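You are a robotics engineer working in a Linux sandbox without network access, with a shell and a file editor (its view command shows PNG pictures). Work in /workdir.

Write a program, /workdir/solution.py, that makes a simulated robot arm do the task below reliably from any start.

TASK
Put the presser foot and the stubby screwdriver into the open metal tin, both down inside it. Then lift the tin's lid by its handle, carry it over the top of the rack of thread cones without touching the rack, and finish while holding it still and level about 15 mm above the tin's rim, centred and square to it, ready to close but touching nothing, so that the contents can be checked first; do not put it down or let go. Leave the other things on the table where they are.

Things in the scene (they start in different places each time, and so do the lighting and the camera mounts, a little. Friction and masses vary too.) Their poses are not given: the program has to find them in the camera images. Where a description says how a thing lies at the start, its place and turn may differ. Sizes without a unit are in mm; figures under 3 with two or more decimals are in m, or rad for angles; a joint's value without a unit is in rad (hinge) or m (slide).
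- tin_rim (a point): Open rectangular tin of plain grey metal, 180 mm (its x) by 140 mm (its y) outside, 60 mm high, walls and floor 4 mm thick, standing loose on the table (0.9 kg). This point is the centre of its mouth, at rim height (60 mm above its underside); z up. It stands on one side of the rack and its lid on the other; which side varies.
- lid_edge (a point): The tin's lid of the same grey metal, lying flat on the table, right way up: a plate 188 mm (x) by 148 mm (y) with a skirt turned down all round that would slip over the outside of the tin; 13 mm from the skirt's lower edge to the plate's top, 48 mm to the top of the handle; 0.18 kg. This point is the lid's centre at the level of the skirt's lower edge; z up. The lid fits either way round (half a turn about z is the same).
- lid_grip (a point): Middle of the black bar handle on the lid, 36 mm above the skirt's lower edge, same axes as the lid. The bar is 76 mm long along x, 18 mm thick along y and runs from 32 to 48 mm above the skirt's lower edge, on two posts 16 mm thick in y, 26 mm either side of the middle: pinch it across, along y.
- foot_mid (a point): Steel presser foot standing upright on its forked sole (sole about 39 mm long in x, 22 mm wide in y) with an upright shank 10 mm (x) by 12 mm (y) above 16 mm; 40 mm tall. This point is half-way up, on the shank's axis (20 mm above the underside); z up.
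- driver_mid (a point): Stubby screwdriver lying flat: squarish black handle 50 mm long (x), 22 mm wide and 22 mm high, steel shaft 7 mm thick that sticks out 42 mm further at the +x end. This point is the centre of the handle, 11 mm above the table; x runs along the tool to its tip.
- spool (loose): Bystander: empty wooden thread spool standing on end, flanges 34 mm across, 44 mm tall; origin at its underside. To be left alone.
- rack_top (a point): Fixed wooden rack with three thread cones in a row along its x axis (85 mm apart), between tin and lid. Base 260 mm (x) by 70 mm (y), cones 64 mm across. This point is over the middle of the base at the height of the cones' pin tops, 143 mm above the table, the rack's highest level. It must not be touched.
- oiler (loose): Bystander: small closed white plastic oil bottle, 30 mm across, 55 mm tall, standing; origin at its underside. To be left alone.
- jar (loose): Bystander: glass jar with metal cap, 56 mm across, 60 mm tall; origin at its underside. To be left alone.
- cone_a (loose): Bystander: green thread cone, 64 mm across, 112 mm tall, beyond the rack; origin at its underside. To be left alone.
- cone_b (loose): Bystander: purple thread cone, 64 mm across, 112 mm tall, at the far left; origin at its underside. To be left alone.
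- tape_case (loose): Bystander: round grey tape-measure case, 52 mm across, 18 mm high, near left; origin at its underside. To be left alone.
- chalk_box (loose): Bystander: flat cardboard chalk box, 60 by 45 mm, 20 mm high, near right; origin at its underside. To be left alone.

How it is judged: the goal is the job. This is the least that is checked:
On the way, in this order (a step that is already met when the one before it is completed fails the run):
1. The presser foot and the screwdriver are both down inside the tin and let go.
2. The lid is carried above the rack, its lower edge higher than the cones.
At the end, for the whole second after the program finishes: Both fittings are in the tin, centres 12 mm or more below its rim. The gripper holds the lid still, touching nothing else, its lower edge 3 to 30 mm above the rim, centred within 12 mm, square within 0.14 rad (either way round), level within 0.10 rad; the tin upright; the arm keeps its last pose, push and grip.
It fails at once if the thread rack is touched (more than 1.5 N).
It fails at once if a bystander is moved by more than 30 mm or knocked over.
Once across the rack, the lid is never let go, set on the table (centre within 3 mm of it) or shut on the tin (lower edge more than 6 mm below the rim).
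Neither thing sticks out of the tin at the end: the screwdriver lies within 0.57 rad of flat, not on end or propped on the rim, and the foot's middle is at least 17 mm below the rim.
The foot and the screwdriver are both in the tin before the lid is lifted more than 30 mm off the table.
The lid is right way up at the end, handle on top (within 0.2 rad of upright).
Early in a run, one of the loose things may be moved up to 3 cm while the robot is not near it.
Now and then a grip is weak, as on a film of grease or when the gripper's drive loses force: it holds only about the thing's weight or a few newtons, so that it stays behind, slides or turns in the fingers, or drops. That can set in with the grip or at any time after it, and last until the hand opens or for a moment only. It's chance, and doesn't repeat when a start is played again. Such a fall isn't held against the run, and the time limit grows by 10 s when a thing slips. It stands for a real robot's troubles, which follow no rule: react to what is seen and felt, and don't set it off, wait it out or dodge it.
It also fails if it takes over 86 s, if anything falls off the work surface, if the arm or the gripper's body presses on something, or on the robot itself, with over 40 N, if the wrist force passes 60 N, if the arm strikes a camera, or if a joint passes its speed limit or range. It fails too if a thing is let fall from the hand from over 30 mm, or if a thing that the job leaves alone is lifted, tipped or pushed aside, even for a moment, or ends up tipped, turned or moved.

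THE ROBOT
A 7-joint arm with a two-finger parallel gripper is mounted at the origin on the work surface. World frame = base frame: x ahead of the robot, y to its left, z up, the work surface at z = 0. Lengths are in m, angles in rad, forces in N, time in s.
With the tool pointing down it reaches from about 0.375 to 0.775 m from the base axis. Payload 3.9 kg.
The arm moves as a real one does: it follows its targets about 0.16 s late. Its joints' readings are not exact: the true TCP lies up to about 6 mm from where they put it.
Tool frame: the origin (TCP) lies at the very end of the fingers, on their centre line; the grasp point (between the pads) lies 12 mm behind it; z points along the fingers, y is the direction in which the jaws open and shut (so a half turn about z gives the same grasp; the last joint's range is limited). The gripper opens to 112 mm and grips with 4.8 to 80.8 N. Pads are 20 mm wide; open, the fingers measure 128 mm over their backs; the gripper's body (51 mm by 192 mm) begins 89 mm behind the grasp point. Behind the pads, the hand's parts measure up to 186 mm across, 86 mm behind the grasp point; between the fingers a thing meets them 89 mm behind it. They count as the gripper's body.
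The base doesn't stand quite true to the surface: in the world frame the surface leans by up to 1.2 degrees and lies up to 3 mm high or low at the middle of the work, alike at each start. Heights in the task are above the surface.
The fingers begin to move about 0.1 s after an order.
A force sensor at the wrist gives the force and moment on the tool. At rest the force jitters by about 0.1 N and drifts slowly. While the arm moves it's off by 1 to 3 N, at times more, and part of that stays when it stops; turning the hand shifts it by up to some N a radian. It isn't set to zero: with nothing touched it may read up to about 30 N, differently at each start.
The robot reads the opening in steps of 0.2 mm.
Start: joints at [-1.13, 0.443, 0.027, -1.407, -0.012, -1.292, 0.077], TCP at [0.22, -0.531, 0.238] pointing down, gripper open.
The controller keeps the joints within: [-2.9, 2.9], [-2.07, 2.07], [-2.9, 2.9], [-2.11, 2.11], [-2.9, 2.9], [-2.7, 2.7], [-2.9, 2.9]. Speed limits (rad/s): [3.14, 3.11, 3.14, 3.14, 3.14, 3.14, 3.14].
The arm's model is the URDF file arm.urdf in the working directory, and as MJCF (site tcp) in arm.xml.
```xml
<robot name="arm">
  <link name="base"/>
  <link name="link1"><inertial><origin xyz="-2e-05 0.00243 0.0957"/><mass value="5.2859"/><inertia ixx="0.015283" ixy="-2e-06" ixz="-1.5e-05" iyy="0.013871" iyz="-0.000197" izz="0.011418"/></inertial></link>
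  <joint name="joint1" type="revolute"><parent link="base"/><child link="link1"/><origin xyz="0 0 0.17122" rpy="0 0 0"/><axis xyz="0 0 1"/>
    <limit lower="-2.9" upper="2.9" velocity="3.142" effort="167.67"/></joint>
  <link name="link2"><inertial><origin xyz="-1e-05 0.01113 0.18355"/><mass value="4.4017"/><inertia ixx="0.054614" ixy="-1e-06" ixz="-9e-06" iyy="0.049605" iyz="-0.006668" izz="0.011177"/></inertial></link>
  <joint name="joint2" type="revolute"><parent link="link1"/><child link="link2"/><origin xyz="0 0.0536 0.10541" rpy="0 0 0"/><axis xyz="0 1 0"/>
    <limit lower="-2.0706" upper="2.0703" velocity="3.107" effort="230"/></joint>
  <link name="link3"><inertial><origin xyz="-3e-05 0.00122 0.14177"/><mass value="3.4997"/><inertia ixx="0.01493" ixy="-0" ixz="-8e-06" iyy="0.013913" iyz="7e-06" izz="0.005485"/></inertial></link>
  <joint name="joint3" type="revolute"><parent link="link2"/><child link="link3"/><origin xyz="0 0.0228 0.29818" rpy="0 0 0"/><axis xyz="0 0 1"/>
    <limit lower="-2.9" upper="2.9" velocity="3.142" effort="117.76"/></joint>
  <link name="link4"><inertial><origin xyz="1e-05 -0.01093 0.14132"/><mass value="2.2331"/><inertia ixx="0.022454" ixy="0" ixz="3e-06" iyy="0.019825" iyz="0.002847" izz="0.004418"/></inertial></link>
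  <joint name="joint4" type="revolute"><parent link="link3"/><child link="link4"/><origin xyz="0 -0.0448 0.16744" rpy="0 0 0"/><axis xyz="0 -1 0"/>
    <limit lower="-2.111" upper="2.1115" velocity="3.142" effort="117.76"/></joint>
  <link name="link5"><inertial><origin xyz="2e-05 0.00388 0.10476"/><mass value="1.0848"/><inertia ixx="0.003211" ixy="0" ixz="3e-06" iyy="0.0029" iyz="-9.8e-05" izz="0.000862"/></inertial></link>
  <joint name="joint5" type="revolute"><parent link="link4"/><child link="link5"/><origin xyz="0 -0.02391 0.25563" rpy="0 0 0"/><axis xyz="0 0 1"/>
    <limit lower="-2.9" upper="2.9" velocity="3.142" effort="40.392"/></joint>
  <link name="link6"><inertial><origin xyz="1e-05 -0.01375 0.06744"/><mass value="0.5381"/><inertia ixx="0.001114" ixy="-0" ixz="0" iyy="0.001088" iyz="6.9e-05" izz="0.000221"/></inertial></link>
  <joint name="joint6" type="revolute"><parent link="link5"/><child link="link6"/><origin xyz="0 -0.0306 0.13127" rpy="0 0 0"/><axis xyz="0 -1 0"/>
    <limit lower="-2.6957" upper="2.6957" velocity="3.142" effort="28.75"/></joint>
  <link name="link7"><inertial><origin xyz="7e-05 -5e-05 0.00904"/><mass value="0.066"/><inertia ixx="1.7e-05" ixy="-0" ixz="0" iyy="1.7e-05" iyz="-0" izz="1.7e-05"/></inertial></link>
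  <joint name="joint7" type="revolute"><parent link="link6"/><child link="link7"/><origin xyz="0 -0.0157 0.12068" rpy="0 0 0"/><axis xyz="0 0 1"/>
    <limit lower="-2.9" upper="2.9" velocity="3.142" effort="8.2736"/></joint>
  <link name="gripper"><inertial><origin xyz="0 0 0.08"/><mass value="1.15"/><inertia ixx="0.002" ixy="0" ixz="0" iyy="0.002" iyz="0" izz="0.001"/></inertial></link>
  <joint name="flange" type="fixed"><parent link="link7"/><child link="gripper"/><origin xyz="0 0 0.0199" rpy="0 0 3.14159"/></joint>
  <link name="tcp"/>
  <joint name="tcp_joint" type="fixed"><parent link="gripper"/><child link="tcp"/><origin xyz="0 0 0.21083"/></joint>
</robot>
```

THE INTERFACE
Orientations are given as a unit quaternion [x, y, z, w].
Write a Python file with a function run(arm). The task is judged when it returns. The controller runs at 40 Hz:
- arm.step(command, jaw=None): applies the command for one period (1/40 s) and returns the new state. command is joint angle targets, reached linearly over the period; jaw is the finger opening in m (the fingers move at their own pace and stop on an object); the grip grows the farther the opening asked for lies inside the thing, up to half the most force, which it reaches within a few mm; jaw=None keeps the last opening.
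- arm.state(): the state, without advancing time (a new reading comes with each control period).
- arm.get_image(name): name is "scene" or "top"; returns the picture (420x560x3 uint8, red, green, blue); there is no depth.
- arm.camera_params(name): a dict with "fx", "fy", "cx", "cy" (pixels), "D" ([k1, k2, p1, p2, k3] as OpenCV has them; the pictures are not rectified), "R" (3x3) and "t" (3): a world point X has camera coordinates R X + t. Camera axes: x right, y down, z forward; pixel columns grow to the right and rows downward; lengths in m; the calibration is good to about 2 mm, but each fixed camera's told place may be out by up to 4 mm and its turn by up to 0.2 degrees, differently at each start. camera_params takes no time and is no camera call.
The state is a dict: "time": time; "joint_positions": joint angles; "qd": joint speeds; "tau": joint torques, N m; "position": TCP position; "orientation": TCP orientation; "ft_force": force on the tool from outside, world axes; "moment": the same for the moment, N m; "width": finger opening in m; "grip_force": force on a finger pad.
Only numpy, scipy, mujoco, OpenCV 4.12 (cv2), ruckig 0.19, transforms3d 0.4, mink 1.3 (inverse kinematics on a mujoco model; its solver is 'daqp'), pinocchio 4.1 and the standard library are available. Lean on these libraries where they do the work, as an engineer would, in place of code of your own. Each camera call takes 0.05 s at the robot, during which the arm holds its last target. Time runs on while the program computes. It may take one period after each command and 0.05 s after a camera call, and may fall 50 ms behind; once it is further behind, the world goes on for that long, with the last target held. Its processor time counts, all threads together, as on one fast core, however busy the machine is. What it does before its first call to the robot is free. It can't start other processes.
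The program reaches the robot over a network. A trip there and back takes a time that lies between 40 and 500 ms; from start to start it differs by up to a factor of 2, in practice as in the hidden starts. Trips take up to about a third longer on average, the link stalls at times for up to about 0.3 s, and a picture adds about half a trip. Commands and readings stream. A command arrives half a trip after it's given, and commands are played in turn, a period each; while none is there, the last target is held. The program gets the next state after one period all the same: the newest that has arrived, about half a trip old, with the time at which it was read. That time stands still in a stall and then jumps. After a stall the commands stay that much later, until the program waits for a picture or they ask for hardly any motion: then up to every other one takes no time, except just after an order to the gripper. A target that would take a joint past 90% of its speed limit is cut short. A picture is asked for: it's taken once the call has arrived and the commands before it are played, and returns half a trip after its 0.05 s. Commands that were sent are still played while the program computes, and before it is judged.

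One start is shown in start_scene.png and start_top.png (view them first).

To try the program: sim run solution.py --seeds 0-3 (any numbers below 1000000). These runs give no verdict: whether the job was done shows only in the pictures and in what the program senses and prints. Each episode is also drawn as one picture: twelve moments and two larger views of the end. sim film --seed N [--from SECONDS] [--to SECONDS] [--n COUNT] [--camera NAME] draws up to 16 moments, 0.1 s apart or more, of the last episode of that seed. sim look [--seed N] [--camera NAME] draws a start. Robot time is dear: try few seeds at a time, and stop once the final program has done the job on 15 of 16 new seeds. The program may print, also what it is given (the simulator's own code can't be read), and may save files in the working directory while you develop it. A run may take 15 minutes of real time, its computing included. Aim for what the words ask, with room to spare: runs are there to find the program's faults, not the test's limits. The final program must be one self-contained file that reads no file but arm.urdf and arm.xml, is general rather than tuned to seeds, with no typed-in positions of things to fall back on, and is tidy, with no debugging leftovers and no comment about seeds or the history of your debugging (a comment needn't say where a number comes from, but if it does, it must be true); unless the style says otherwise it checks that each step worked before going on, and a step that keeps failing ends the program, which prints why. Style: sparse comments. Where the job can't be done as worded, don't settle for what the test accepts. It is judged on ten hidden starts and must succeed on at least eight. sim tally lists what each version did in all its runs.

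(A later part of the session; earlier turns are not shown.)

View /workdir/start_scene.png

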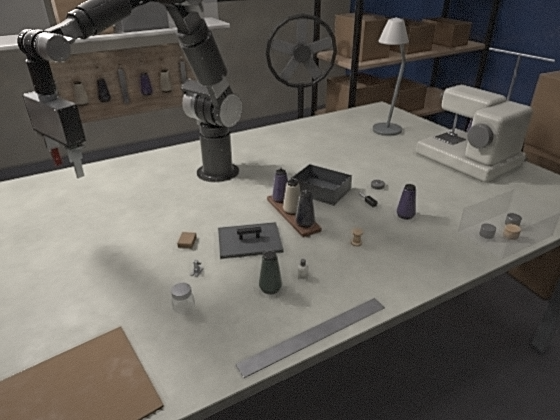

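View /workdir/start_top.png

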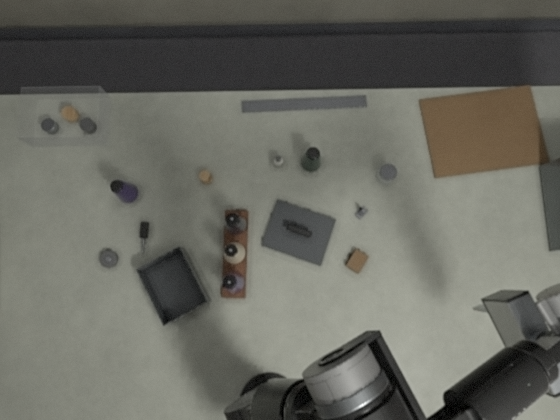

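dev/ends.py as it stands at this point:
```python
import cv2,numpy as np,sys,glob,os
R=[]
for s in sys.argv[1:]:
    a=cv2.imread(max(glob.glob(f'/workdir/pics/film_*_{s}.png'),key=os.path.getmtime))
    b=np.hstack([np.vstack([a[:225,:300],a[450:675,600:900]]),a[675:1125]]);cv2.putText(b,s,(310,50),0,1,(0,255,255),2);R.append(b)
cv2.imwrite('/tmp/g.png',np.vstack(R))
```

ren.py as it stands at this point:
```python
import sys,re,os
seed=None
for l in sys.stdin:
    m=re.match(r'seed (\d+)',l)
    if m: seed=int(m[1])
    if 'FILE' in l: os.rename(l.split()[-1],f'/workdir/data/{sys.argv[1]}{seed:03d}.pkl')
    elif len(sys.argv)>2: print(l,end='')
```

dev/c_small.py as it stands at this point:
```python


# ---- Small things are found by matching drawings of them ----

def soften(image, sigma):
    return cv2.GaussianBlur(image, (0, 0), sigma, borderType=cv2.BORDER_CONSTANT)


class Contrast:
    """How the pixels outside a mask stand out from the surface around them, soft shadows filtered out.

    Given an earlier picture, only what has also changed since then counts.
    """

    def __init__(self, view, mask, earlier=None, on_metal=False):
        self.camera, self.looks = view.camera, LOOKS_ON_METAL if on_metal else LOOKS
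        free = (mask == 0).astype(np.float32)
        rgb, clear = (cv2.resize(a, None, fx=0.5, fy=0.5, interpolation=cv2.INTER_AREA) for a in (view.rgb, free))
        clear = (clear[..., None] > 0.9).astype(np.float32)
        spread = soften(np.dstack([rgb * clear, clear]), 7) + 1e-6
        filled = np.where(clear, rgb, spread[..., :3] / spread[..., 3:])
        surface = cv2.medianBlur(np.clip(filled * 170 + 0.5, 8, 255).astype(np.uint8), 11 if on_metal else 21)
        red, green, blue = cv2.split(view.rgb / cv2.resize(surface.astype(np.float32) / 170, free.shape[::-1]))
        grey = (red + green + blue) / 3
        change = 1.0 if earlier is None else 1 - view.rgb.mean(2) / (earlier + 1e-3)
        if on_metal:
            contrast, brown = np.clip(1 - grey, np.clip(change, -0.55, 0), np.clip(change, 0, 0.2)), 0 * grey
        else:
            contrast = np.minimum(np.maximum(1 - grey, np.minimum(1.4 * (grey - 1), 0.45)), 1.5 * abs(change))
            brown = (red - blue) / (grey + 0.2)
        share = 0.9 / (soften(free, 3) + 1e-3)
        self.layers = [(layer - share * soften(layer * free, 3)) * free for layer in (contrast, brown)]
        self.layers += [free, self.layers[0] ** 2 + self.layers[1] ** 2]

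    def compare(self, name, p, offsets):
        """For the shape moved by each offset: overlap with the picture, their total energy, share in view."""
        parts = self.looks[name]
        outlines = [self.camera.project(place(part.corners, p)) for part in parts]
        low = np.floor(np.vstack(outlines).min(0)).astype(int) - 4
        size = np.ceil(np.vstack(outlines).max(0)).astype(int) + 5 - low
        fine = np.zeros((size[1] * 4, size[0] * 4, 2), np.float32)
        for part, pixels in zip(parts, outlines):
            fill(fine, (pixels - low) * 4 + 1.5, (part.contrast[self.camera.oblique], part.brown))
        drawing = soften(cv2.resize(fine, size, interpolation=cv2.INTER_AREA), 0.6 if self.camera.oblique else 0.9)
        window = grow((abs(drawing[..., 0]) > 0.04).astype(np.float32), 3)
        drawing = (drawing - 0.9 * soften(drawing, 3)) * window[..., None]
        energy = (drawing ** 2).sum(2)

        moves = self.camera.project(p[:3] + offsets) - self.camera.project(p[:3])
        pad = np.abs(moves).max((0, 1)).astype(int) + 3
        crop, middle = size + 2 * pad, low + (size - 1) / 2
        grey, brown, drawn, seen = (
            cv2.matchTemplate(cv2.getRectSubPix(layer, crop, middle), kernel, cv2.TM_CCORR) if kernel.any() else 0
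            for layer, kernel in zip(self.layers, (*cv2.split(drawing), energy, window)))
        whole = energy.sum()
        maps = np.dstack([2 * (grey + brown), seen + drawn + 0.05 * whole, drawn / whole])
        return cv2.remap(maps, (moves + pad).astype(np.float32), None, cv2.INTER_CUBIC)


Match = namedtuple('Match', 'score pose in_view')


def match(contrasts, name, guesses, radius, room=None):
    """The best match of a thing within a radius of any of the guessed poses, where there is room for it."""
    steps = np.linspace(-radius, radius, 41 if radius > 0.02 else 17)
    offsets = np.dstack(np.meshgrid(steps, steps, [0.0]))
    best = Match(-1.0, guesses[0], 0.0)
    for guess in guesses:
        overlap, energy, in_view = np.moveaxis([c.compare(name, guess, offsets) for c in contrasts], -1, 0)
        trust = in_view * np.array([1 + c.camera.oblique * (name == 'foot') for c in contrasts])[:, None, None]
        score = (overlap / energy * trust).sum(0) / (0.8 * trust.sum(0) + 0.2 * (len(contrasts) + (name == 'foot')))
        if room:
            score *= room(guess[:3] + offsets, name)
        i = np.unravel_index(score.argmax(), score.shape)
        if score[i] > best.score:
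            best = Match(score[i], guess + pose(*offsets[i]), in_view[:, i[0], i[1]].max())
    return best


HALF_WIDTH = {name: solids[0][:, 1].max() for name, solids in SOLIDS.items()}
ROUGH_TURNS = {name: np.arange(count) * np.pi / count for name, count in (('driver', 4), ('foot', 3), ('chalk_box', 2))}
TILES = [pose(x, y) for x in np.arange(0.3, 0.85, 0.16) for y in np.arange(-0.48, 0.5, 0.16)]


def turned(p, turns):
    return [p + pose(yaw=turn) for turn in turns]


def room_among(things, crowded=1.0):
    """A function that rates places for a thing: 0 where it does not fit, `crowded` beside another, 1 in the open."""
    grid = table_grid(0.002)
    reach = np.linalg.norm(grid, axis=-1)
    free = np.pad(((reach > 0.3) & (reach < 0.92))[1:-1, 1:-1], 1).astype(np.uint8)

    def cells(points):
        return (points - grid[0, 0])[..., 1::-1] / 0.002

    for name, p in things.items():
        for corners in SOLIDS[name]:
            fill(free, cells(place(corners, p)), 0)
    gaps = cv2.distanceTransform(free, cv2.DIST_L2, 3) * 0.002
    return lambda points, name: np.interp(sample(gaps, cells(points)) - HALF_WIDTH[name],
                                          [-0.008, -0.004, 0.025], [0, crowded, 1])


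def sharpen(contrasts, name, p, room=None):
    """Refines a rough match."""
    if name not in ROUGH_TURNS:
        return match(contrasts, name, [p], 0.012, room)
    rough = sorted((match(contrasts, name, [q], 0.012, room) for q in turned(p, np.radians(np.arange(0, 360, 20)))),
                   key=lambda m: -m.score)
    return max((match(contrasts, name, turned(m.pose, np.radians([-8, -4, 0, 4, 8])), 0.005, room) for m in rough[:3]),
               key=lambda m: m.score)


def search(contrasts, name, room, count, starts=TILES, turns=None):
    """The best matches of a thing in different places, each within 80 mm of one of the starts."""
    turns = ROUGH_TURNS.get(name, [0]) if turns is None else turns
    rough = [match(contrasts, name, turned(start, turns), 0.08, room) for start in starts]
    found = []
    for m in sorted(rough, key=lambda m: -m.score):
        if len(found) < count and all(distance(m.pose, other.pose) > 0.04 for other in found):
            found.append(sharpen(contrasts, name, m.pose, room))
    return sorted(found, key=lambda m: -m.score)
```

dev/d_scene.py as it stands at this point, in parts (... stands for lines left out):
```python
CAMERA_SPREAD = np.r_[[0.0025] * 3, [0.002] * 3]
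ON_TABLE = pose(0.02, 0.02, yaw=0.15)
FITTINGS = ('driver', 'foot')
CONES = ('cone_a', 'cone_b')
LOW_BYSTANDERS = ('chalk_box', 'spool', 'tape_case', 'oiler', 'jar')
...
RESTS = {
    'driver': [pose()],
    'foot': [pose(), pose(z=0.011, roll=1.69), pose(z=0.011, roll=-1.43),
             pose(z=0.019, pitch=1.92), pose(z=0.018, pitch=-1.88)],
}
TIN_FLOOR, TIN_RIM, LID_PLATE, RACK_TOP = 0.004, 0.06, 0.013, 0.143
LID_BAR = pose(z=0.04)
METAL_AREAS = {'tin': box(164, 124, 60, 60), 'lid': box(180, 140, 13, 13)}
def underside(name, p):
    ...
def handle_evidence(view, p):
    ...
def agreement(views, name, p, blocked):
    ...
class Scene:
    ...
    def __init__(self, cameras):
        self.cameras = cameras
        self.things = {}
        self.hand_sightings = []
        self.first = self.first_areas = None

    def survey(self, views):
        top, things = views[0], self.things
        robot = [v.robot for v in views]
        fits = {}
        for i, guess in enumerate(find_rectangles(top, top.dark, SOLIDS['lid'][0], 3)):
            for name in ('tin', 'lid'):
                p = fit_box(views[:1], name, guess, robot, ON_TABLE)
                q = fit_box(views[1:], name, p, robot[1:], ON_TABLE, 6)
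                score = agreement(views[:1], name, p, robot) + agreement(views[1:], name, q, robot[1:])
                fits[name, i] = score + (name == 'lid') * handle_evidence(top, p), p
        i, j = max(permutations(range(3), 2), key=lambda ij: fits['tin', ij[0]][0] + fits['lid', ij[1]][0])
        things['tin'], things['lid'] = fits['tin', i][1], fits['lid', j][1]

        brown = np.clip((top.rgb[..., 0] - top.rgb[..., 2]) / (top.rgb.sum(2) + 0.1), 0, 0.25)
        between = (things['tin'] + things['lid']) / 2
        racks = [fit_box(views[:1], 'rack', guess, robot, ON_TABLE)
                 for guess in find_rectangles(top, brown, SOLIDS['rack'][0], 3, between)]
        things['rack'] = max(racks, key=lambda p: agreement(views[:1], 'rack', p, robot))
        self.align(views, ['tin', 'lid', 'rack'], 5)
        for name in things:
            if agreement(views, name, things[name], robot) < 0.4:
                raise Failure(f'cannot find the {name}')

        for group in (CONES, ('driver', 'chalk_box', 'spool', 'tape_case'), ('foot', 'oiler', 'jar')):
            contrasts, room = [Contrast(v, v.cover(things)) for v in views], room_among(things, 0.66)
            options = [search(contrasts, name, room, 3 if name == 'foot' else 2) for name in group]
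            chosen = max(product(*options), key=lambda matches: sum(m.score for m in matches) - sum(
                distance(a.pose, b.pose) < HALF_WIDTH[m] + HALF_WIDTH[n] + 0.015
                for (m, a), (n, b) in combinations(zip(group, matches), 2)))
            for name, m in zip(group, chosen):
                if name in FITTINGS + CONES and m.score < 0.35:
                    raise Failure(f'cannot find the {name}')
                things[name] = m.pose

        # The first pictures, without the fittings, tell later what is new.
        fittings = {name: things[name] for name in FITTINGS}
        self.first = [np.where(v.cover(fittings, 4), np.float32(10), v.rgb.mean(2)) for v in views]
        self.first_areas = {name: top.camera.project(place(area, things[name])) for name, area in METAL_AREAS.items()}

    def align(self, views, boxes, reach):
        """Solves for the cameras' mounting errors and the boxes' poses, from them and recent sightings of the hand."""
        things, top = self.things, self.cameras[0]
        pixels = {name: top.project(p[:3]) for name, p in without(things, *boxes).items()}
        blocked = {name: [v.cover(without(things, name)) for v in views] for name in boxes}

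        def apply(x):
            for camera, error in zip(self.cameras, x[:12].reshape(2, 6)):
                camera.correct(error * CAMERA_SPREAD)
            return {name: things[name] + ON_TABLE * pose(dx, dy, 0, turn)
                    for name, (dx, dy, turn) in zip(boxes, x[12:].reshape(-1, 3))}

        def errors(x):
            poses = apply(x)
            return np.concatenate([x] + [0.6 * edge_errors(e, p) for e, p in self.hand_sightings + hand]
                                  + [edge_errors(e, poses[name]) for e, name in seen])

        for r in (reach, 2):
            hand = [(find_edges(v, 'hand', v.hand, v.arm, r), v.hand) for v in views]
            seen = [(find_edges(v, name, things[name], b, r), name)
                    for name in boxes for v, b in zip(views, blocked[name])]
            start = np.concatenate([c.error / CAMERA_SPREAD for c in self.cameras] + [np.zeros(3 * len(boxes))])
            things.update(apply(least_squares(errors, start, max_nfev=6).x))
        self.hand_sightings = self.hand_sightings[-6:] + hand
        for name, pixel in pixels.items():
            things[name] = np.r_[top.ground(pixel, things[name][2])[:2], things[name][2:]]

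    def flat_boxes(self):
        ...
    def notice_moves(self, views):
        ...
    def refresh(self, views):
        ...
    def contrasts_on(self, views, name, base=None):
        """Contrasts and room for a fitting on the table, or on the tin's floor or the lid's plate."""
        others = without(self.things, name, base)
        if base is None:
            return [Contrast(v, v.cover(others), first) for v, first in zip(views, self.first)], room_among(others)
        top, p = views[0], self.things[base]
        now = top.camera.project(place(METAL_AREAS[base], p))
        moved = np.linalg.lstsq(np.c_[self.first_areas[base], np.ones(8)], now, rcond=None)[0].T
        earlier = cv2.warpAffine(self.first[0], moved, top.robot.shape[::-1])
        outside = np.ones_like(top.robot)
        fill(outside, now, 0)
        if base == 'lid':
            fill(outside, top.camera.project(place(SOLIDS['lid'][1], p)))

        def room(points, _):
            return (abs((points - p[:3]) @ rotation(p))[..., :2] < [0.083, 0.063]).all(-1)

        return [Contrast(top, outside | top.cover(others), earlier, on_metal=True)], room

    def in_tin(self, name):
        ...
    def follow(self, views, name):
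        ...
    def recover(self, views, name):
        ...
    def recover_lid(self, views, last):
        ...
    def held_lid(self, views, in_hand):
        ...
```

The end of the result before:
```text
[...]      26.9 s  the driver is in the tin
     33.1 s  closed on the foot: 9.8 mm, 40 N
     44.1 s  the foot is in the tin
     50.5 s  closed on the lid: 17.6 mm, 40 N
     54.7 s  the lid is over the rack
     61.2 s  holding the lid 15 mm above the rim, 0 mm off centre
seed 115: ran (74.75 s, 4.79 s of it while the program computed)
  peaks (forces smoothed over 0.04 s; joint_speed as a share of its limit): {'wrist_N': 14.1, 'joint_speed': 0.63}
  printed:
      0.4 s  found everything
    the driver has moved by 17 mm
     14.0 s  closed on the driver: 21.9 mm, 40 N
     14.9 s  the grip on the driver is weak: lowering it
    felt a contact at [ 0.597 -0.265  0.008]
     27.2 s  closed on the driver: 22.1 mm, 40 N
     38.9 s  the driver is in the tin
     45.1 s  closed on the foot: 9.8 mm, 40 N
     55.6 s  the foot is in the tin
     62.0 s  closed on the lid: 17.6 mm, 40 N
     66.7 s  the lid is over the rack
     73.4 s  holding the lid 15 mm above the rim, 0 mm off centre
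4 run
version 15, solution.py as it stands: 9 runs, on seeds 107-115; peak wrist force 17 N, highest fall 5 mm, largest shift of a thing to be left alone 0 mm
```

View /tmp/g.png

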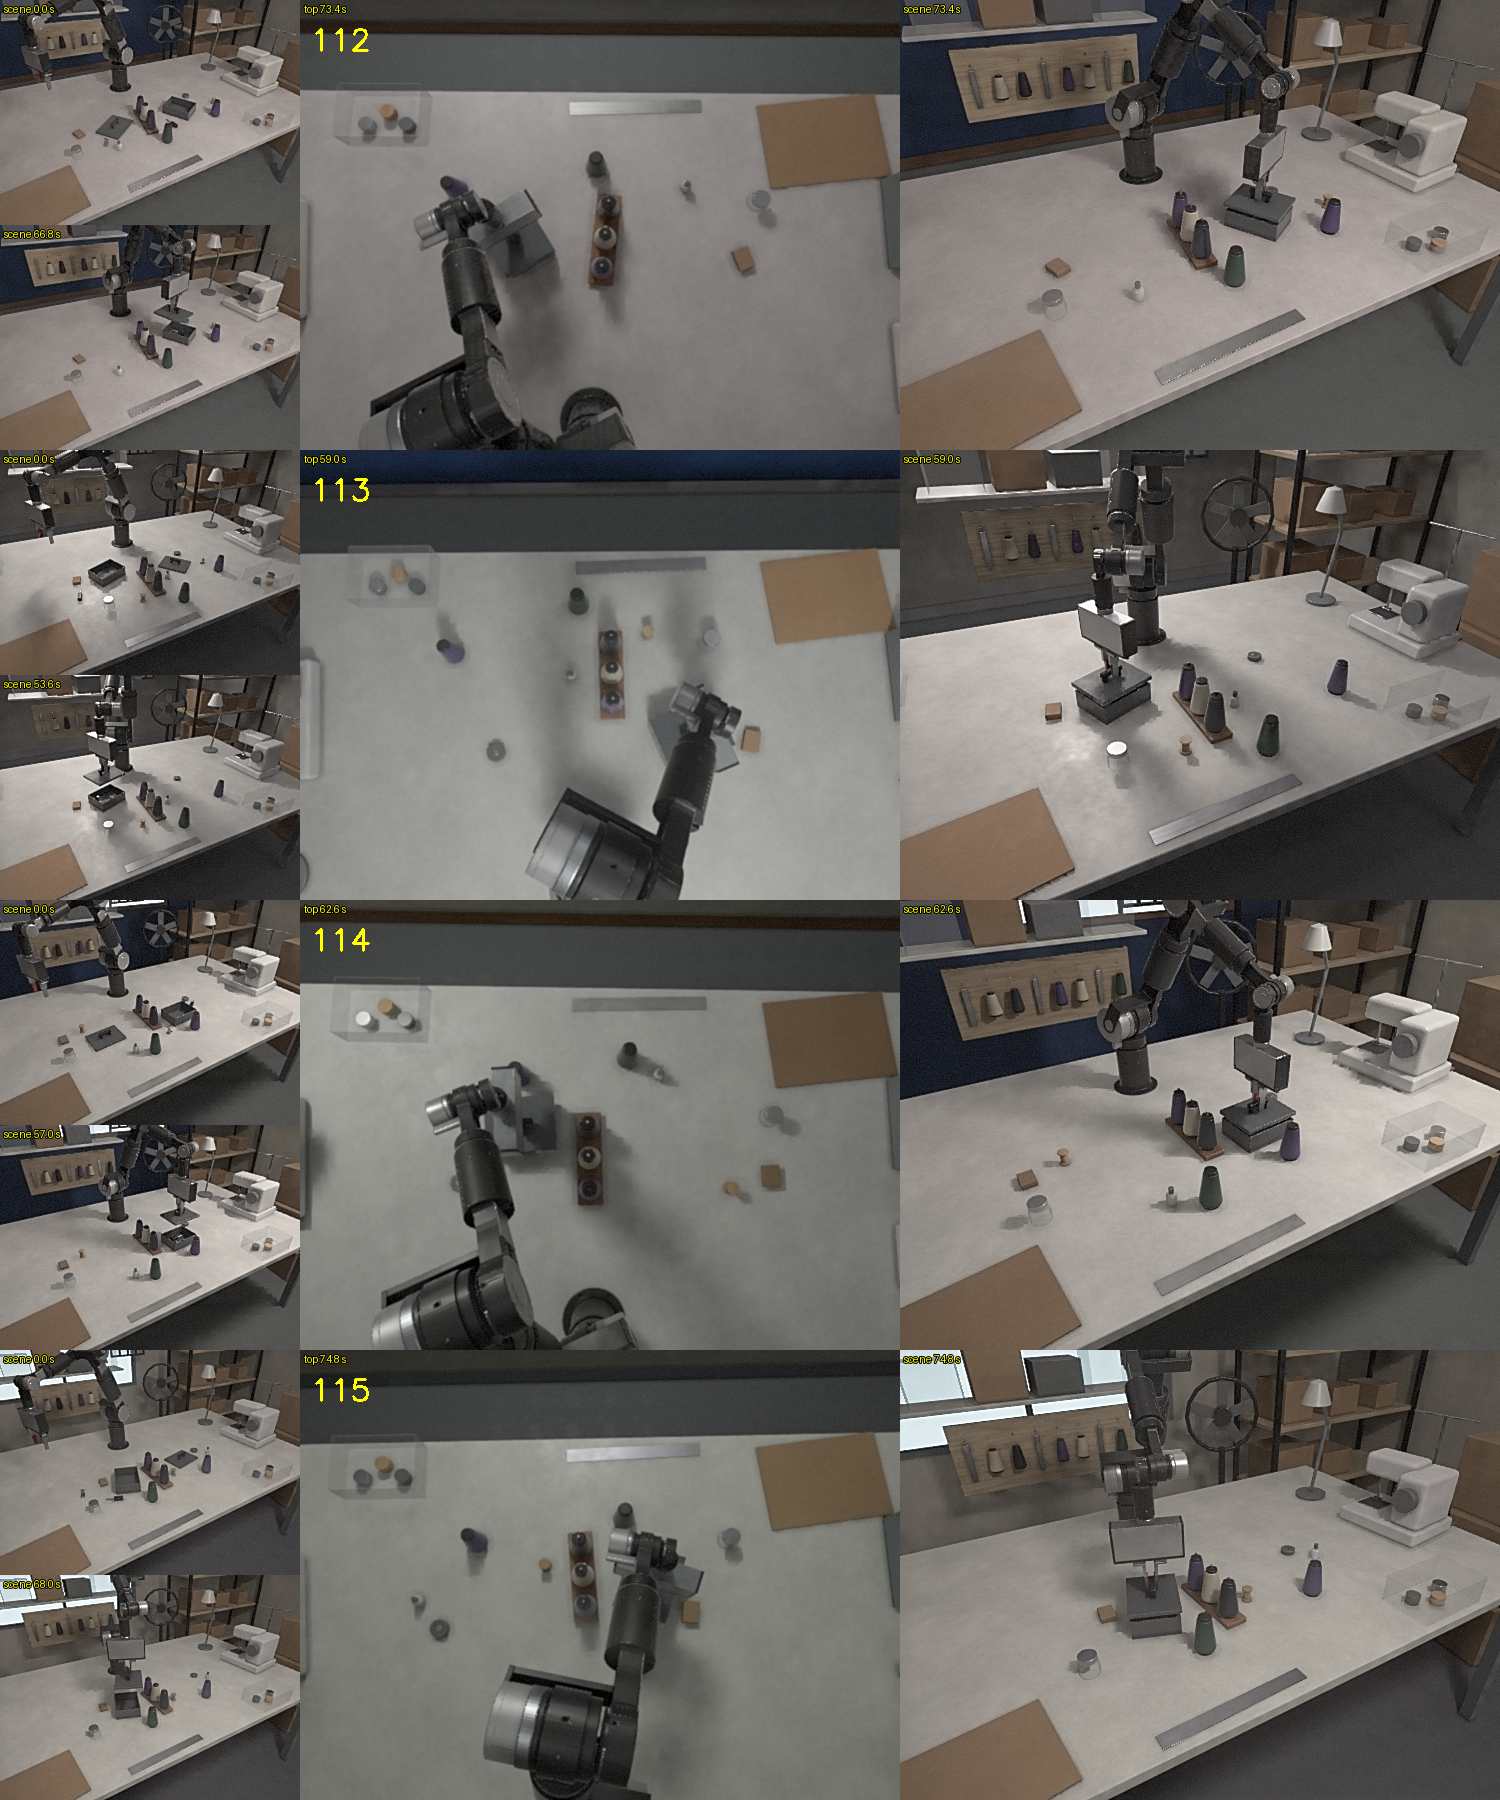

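```bash
cd /workdir; sim run solution.py --seeds 116-119 | grep -v drawn; sim tally | tail -1; python dev/ends.py 116 117 118 119
```

View /tmp/g.png

```text
seed 116: ran (60.2 s, 3.19 s of it while the program computed)
  peaks (forces smoothed over 0.04 s; joint_speed as a share of its limit): {'wrist_N': 3.66, 'joint_speed': 0.54}
  printed:
      0.4 s  found everything
    the tin has moved by 25 mm
     10.7 s  closed on the driver: 22.5 mm, 39 N
     24.0 s  the driver is in the tin
     30.2 s  closed on the foot: 9.6 mm, 40 N
     42.4 s  the foot is in the tin
     48.3 s  closed on the lid: 17.6 mm, 40 N
     52.1 s  the lid is over the rack
     58.8 s  holding the lid 15 mm above the rim, 1 mm off centre
seed 117: ran (63.23 s, 3.04 s of it while the program computed)
  peaks (forces smoothed over 0.04 s; joint_speed as a share of its limit): {'wrist_N': 3.03, 'joint_speed': 0.62}
  printed:
      0.4 s  found everything
    the driver has moved by 18 mm
     14.6 s  closed on the driver: 21.9 mm, 40 N
     27.2 s  the driver is in the tin
     33.3 s  closed on the foot: 9.8 mm, 40 N
     43.8 s  the foot is in the tin
     50.1 s  closed on the lid: 17.6 mm, 40 N
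     54.4 s  the lid is over the rack
     61.8 s  holding the lid 15 mm above the rim, 0 mm off centre
seed 118: ran (67.45 s, 4.32 s of it while the program computed)
  peaks (forces smoothed over 0.04 s; joint_speed as a share of its limit): {'wrist_N': 19.02, 'joint_speed': 0.61}
  printed:
      0.4 s  found everything
    the tin has moved by 20 mm
     10.8 s  closed on the driver: 21.9 mm, 40 N
     24.1 s  the driver is in the tin
     30.6 s  closed on the foot: 9.6 mm, 40 N
    felt a contact at [ 0.561 -0.339  0.028]
     45.5 s  the foot is in the tin
     54.1 s  closed on the lid: 17.6 mm, 40 N
     57.8 s  the lid is over the rack
     66.0 s  holding the lid 15 mm above the rim, 0 mm off centre
seed 119: stopped at 86.00 s: out of time (86.0 s, 11.5 s of it while the program computed)
  peaks (forces smoothed over 0.04 s; joint_speed as a share of its limit): {'wrist_N': 3.1, 'joint_speed': 0.62}
  printed:
      0.4 s  found everything
    the tin has moved by 23 mm
      9.8 s  closed on the driver: 21.9 mm, 40 N
     23.8 s  the driver is in the tin
     32.0 s  closed on the foot: 9.8 mm, 40 N
     55.4 s  closed on the foot: 4.0 mm, 0 N
     72.2 s  closed on the foot: 4.0 mm, 0 N
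4 run
version 15, solution.py as it stands: 13 runs, on seeds 107-119; peak wrist force 19 N, highest fall 5 mm, largest shift of a thing to be left alone 0 mm
```

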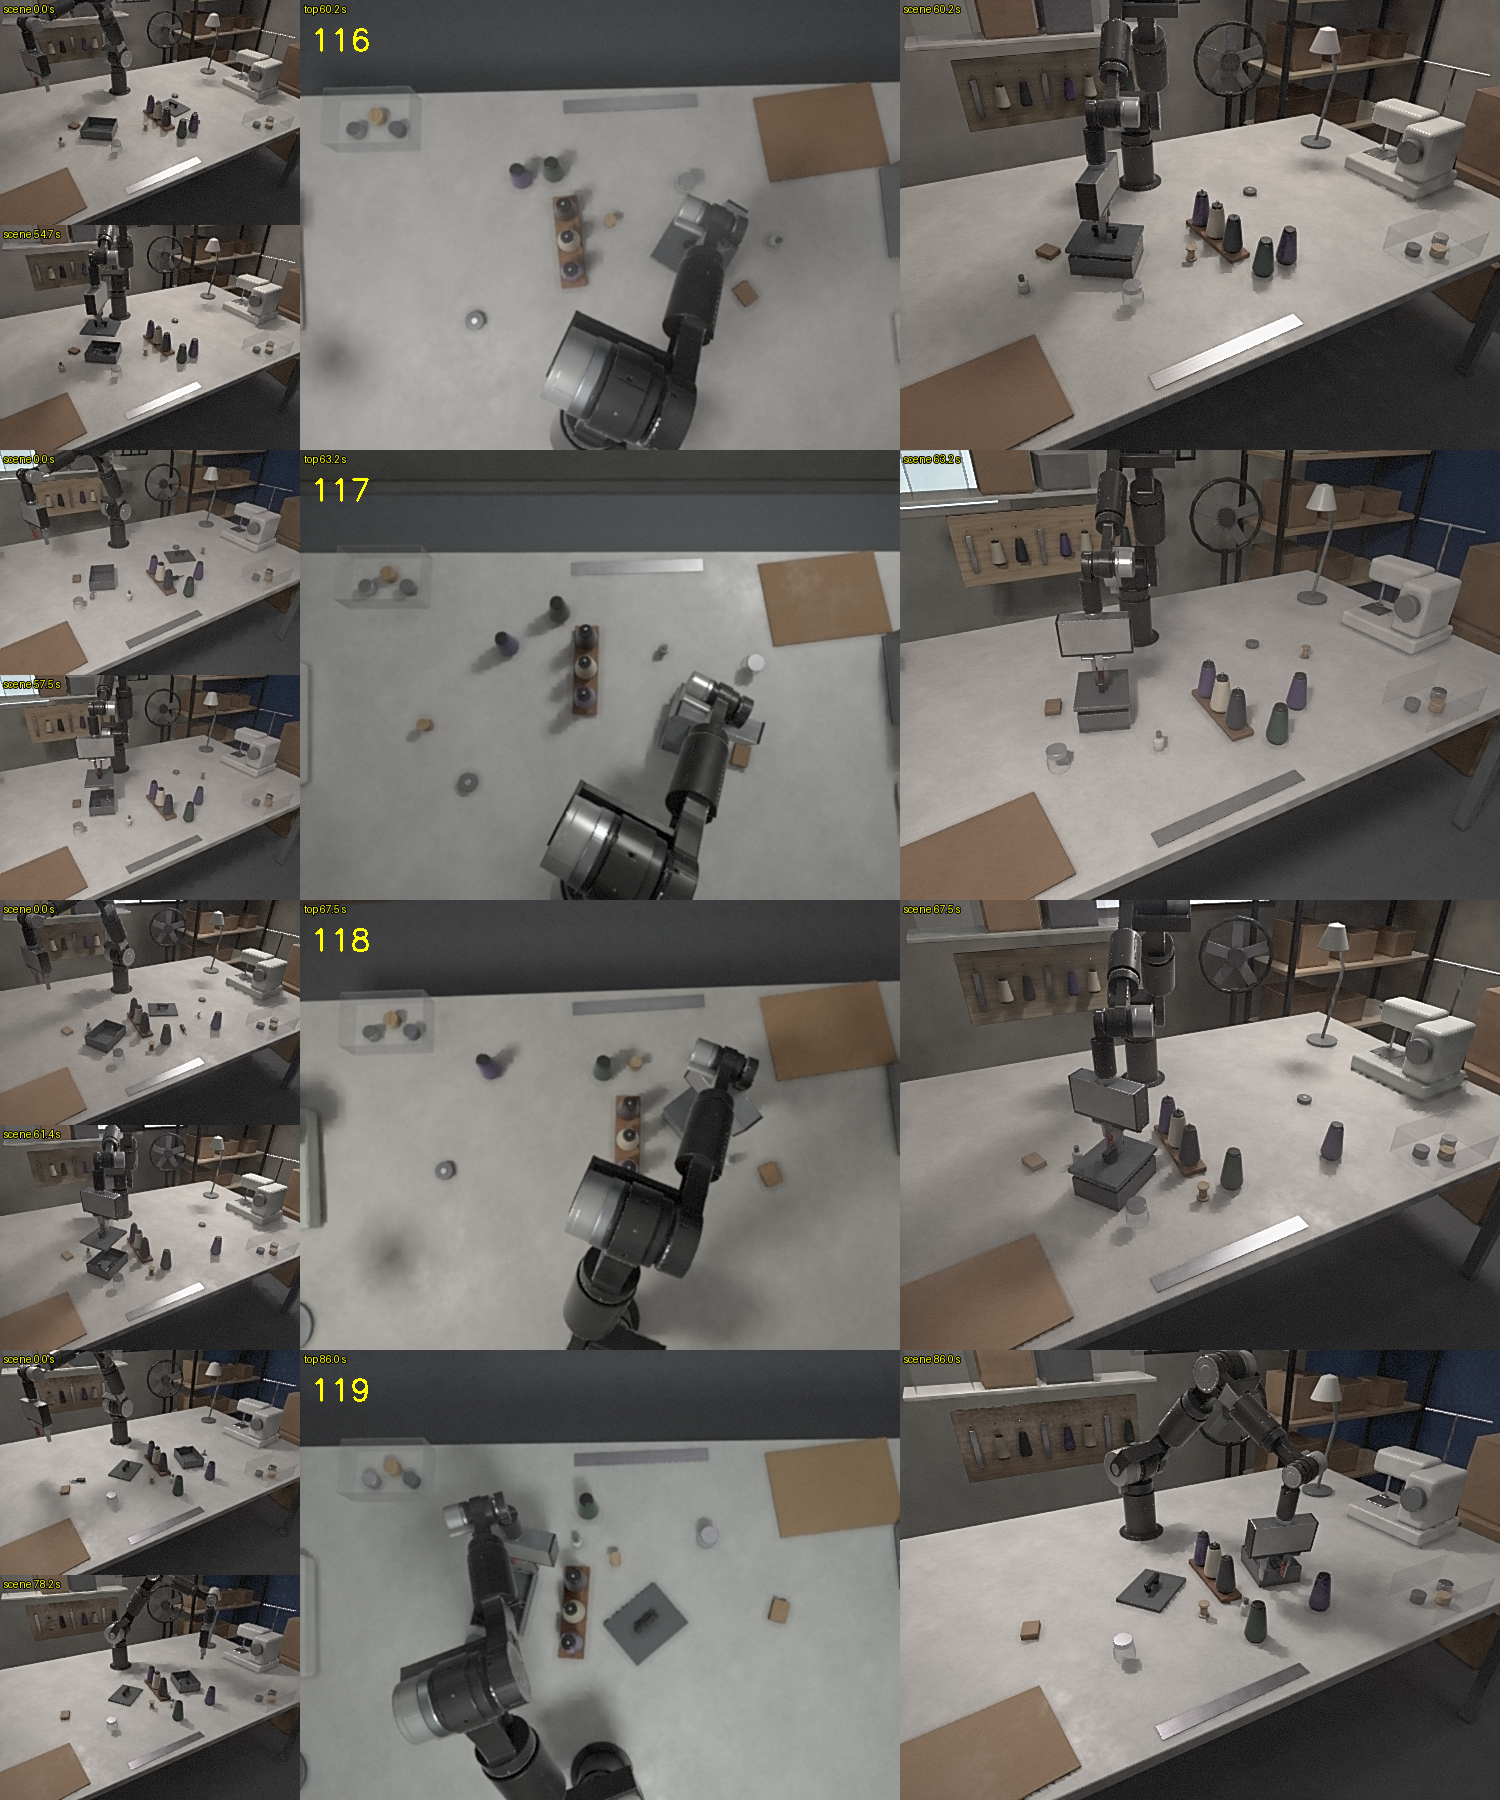

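```bash
cd /workdir; sim run trial.py --seeds 119 | python ren.py run v | cut -c1-260; cat dev/t_intin.py dev/t_metal.py
```

```text
seed 119: ran (45.0 s, 4.28 s of it while the program computed)
  peaks (forces smoothed over 0.04 s; joint_speed as a share of its limit): {'wrist_N': 2.6, 'joint_speed': 0.62}
  printed:
      0.4 s  found everything
    the tin has moved by 23 mm
      follow driver inside=False 0.84 1.00 [0. 0. 0. 0. 0. 0.]
      plan grip the driver gap 0.018 pen 0.0000 [ 0.39  -0.406  0.005 -1.937  0.     0.   ]
      9.7 s  closed on the driver: 21.9 mm, 40 N
      plan put down the driver gap 0.010 pen 0.0002 [ 0.47   0.243  0.011 -0.229 -0.     0.   ]
      plan put down the driver gap 0.010 pen 0.0002 [ 0.47   0.243  0.011 -0.229 -0.     0.   ]
      follow driver inside=True 0.66 1.00 [ 0.001 -0.004  0.    -0.07   0.     0.   ]
     23.5 s  the driver is in the tin
      follow foot inside=False 0.78 1.00 [-0.    -0.001  0.     0.     0.     0.   ]
      plan grip the foot gap 0.018 pen 0.0000 [ 0.481  0.436  0.018 -0.803  0.     0.   ]
     31.7 s  closed on the foot: 9.8 mm, 40 N
      plan put down the foot gap 0.013 pen 0.0003 [ 0.439  0.311  0.024 -0.229 -0.     0.   ]
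      plan put down the foot gap 0.013 pen 0.0003 [ 0.439  0.311  0.024 -0.229 -0.     0.   ]
      follow foot inside=True 0.28 1.00 [-3.000e-03  9.000e-03  0.000e+00  3.142e+00  0.000e+00  0.000e+00]
      recover [(0.47, [0.567, 0.213, 0.0, 1.78, 0.0, 0.0]), (0.42, [0.576, 0.209, 0.011, 4.643, 0.0, 1.69]), (0.41, [0.577, 0.203, 0.011, 7.435, 0.0, -1.43]), (0.34, [0.436, 0.321, 0.004, 7.645, 0.0, 0.0]), (0.34, [0.573, 0.205, 0.018, 0.07, -1.88, 0.0]), (0.3
    stopped: no room or reach to grip the foot
seed 119 drawn, picture: /workdir/pics/film_114_119.png
1 run
from lib import *
g=load('all');globals().update(g);T=[]
for sd in eval(sys.argv[1]):
  for n,S,V,a in replay(g,sd,('follow','recover')):
    if S.in_tin(a[0]) or (n=='recover' and len(T)%4==0):
        v=V[0];u=np.round(v.camera.project(S.things['tin'][:3]+[0,0,.03])).astype(int)
        im=cv2.resize(np.clip(v.rgb[u[1]-42:u[1]+42,u[0]-42:u[0]+42,::-1]*330,0,255).astype('u1'),None,fx=5,fy=5,interpolation=cv2.INTER_CUBIC)
        p=v.camera.project(S.things[a[0]][:3]+[0,0,.015]);cv2.circle(im,tuple(((p-u+42.5)*5).astype(int)),2,(0,0,255),-1);T.append(im)
while len(T)%4:T.append(T[0]*0)
cv2.imwrite('/tmp/g.png',np.vstack([np.hstack(T[i:i+4]) for i in range(0,len(T),4)]))
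from lib import *
g=load('all');globals().update(g)
for sd in eval(sys.argv[1]):
  for n,S,V,a in replay(g,sd,('follow','recover')):
    nm=a[0]
    if S.in_tin(nm):print(sd,end='');S.follow(V,nm)
    elif len(sys.argv)>2:
        cs,room=S.contrasts_on(V,nm,'tin');print(sd,'   absent',nm,round(float(search(cs,nm,room,2,[S.things['tin']*pose(1,1)+pose(z=.004)+r for r in RESTS[nm]],np.radians(np.arange(0,360,45)))[0].score),2))
```

```bash
cd /workdir/dev; ls ../data/run*; python t_metal.py "[0,1,14,21,22,23,24,31,8,12,33,20,119]" x 2>&1 | cut -c1-120; python t_intin.py "[119,14,21,23,31]"
```

View /tmp/g.png

```text
../data/run000.pkl
../data/run001.pkl
../data/run004.pkl
../data/run008.pkl
../data/run009.pkl
../data/run012.pkl
../data/run014.pkl
../data/run020.pkl
../data/run021.pkl
../data/run022.pkl
../data/run023.pkl
../data/run024.pkl
../data/run031.pkl
../data/run033.pkl
../data/run119.pkl
14    absent driver 0.14
14    absent driver 0.24
14  follow driver inside=True 0.40 1.00 [-3.000e-03 -6.000e-03  0.000e+00  6.004e+00  0.000e+00  0.000e+00]
14    absent foot 0.22
14    absent foot 0.25
14  follow foot inside=True 0.46 0.99 [ 1.000e-03 -2.000e-03  0.000e+00  3.142e+00  0.000e+00  0.000e+00]
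21    absent driver 0.12
21    absent driver 0.2
21  follow driver inside=True 0.52 1.00 [ 0.002 -0.006  0.     0.279  0.     0.   ]
21    absent foot 0.37
21  follow foot inside=True 0.42 1.00 [3.000e-03 2.000e-03 0.000e+00 3.142e+00 0.000e+00 0.000e+00]
22    absent driver 0.14
22    absent driver 0.18
22  follow driver inside=True 0.68 1.00 [0.001 0.    0.    0.    0.    0.   ]
22    absent foot 0.23
22  follow foot inside=True 0.53 1.00 [ 0.001  0.001  0.    -0.07   0.     0.   ]
23    absent driver 0.0
23    absent driver 0.0
23  follow driver inside=True 0.72 0.99 [-3.000e-03 -5.000e-03  0.000e+00  6.074e+00  0.000e+00  0.000e+00]
23    absent foot 0.4
23  follow foot inside=True 0.41 1.00 [ 2.000e-03 -1.000e-03  0.000e+00  3.072e+00  0.000e+00  0.000e+00]
24    absent driver 0.21
24  follow driver inside=True 0.55 1.00 [-0.002  0.007  0.     0.     0.     0.   ]
24    absent foot 0.14
24  follow foot inside=True 0.54 0.99 [-0.003  0.001  0.    -0.07   0.     0.   ]
31    absent driver 0.24
31  follow driver inside=True 0.59 0.97 [-0.005  0.022  0.     0.209  0.     0.   ]
31    absent foot 0.52
31  follow foot inside=True 0.56 1.00 [-1.000e-03 -2.000e-03  0.000e+00  3.142e+00  0.000e+00  0.000e+00]
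8    absent foot 0.35
8    absent foot 0.21
8  follow foot inside=True 0.44 1.00 [-4.000e-03 -7.000e-03  0.000e+00  5.934e+00  0.000e+00  0.000e+00]
12    absent foot 0.22
12    absent foot 0.2
12    absent foot 0.21
12    absent foot 0.2
12    absent foot 0.21
12    absent foot 0.22
33    absent foot 0.22
33  follow foot inside=True 0.14 1.00 [-0.03  -0.008  0.     0.07   0.     0.   ]
33    absent foot 0.22
33  follow foot inside=True 0.60 1.00 [ 0.006 -0.016  0.     0.14   0.     0.   ]
20    absent driver 0.19
20    absent driver 0.46
20  follow driver inside=True 0.63 1.00 [-0.001 -0.005  0.     0.     0.     0.   ]
119    absent driver 0.3
119  follow driver inside=True 0.66 1.00 [ 0.001 -0.004  0.    -0.07   0.     0.   ]
119    absent foot 0.32
119  follow foot inside=True 0.28 1.00 [-3.000e-03  9.000e-03  0.000e+00  3.142e+00  0.000e+00  0.000e+00]
119  follow foot inside=True 0.28 1.00 [-3.000e-03  9.000e-03  0.000e+00  3.142e+00  0.000e+00  0.000e+00]
```

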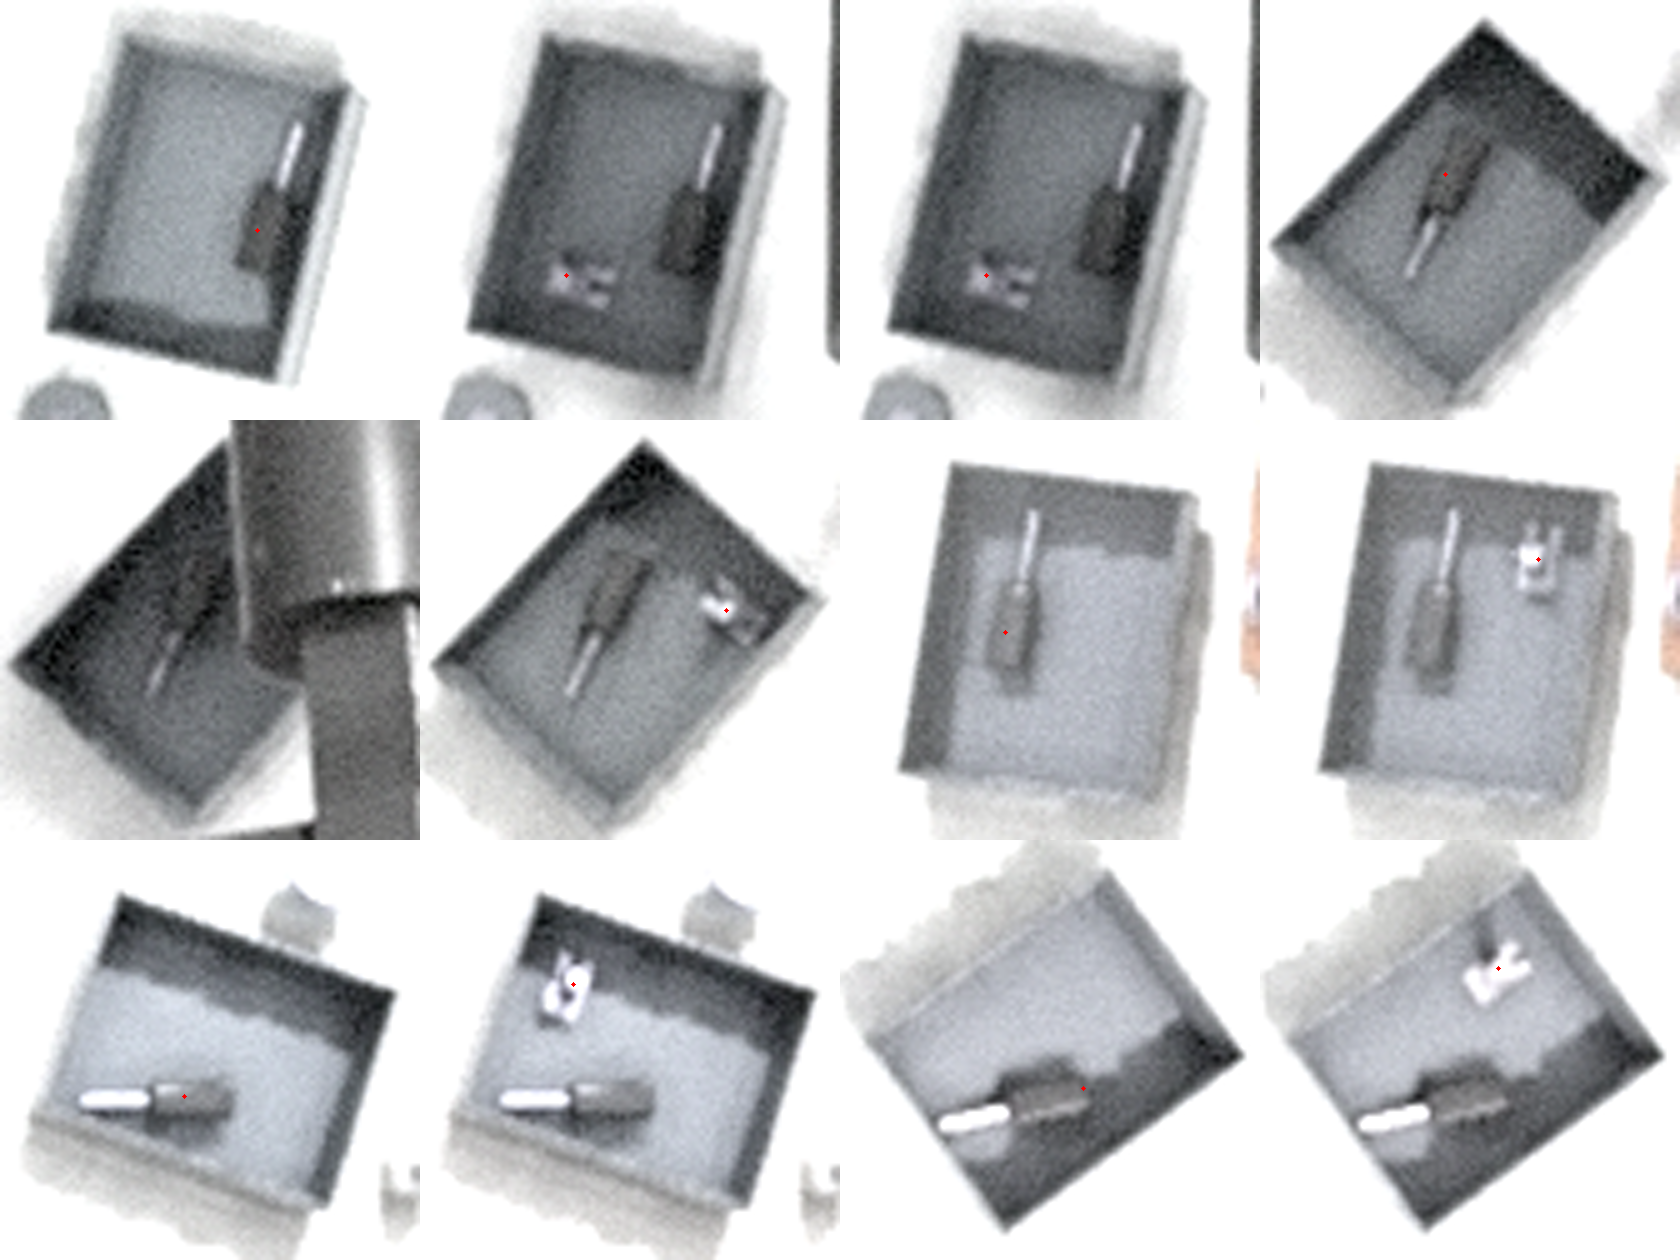

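```bash
cd /workdir/dev; python - <<'E'
def sub(f,a,b):
    s=open(f).read(); assert a in s,(f,a); open(f,'w').write(s.replace(a,b))
sub('c_small.py','''class Contrast:
''','''def over_surface(image, free, size):
    """A picture divided by the local median of its free pixels."""
    small, clear = (cv2.resize(a, None, fx=0.5, fy=0.5, interpolation=cv2.INTER_AREA) for a in (image, free))
    small, clear = np.minimum(np.atleast_3d(small), 1.5), (clear[..., None] > 0.9).astype(np.float32)
    spread = soften(np.dstack([small * clear, clear]), 7) + 1e-6
    filled = np.where(clear, small, spread[..., :-1] / spread[..., -1:])
    surface = cv2.medianBlur(np.clip(filled * 170 + 0.5, 8, 255).astype(np.uint8), size)
    return image / cv2.resize(surface.astype(np.float32) / 170, free.shape[::-1])


class Contrast:
''')
s=open('c_small.py').read()
a=s.index("        free = (mask == 0).astype(np.float32)");b=s.index("        if on_metal:\n")
s=s[:a]+'''        free, size = (mask == 0).astype(np.float32), 11 if on_metal else 21
        red, green, blue = cv2.split(over_surface(view.rgb, free, size))
        grey = (red + green + blue) / 3
        change = 1.0 if earlier is None else 1 - grey / (over_surface(earlier, free, size) + 1e-3)
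'''+s[b:]
open('c_small.py','w').write(s)
sub('d_scene.py',"""        self.first = self.first_areas = None
""","""        self.earlier = self.earlier_areas = None
        self.empty_spots = []
""")
s=open('d_scene.py').read()
a=s.index("\n        # The first pictures, without");b=s.index("    def align(")
s=s[:a]+'''        self.earlier = [v.rgb.mean(2) for v in views]

    def remember(self, views, name):
        """Keeps the pictures, with a fitting blanked out, to tell later what is new."""
        for view, picture in zip(views, self.earlier):
            np.copyto(picture, view.rgb.mean(2), where=view.robot == 0)
            picture[view.cover({name: self.things[name]}, 4) > view.robot] = 10
        self.earlier_areas = {base: views[0].camera.project(place(area, self.things[base]))
                              for base, area in METAL_AREAS.items()}

'''+s[b:]
s=s.replace("""        self.earlier = [v.rgb.mean(2) for v in views]
""","""        self.earlier = [v.rgb.mean(2) for v in views]
        self.remember(views, FITTINGS[0])
""")
s=s.replace("[Contrast(v, v.cover(others), first) for v, first in zip(views, self.first)]","[Contrast(v, v.cover(others), old) for v, old in zip(views, self.earlier)]")
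s=s.replace("self.first_areas","self.earlier_areas").replace("self.first[0]","self.earlier[0]")
open('d_scene.py','w').write(s)
E
grep -n "first\b" d_scene.py; sed -n '/def contrasts_on/,/def recover_lid/p' d_scene.py
```

```text
    def contrasts_on(self, views, name, base=None):
        """Contrasts and room for a fitting on the table, or on the tin's floor or the lid's plate."""
        others = without(self.things, name, base)
        if base is None:
            return [Contrast(v, v.cover(others), old) for v, old in zip(views, self.earlier)], room_among(others)
        top, p = views[0], self.things[base]
        now = top.camera.project(place(METAL_AREAS[base], p))
        moved = np.linalg.lstsq(np.c_[self.earlier_areas[base], np.ones(8)], now, rcond=None)[0].T
        earlier = cv2.warpAffine(self.earlier[0], moved, top.robot.shape[::-1])
        outside = np.ones_like(top.robot)
        fill(outside, now, 0)
        if base == 'lid':
            fill(outside, top.camera.project(place(SOLIDS['lid'][1], p)))

        def room(points, _):
            return (abs((points - p[:3]) @ rotation(p))[..., :2] < [0.083, 0.063]).all(-1)

        return [Contrast(top, outside | top.cover(others), earlier, on_metal=True)], room

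    def in_tin(self, name):
        return (abs(compose(invert(self.things['tin']), self.things[name])[:2]) < [0.086, 0.066]).all()

    def follow(self, views, name):
        """Looks for a fitting near where it should be, and tells whether it is there."""
        p, inside = self.things[name], self.in_tin(name)
        contrasts, room = self.contrasts_on(views, name, 'tin' if inside else None)
        m = sharpen(contrasts, name, match(contrasts, name, [p], 0.015 if inside else 0.04, room).pose, room)
        print(f'  follow {name} inside={inside} {m.score:.2f} {m.in_view:.2f} {(m.pose-p).round(3)}')  # DEBUG
        if m.score < (0.3 if inside else 0.42):
            return False
        if not inside:
            self.things[name] = m.pose
        return True

    def recover(self, views, name):
        """Looks for a fitting that may have fallen, lying any way up around where it was last known."""
        last, found = self.things[name], []
        turns = np.radians(np.arange(0, 360, 45))
        for base, height in ((None, 0), ('tin', TIN_FLOOR), ('lid', LID_PLATE)):
            starts = [p for p in ([self.things[base] * pose(1, 1)] if base else TILES) if distance(p, last) < 0.33]
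            if starts:
                contrasts, room = self.contrasts_on(views, name, base)
                rests = [rest + pose(z=height) for rest in RESTS[name]]
                for m in search(contrasts, name, room, 2, [p + rest for p in starts for rest in rests], turns):
                    for rest in rests:
                        start = match(contrasts, name, turned(m.pose * pose(1, 1) + rest, turns), 0.025, room).pose
                        fit = sharpen(contrasts, name, start, room)
                        found.append(fit._replace(score=fit.score * (1.2 if base else 1)))
        print('  recover', [(round(float(m.score), 2), m.pose.round(3).tolist()) for m in sorted(found, key=lambda m: -m.score)[:7]])  # DEBUG
        best = max(found, key=lambda m: m.score * np.exp(-(distance(m.pose, last) / 0.4) ** 2))
        if best.score < 0.45:
            return False
        self.things[name] = best.pose
        return True

    def recover_lid(self, views, last):
```

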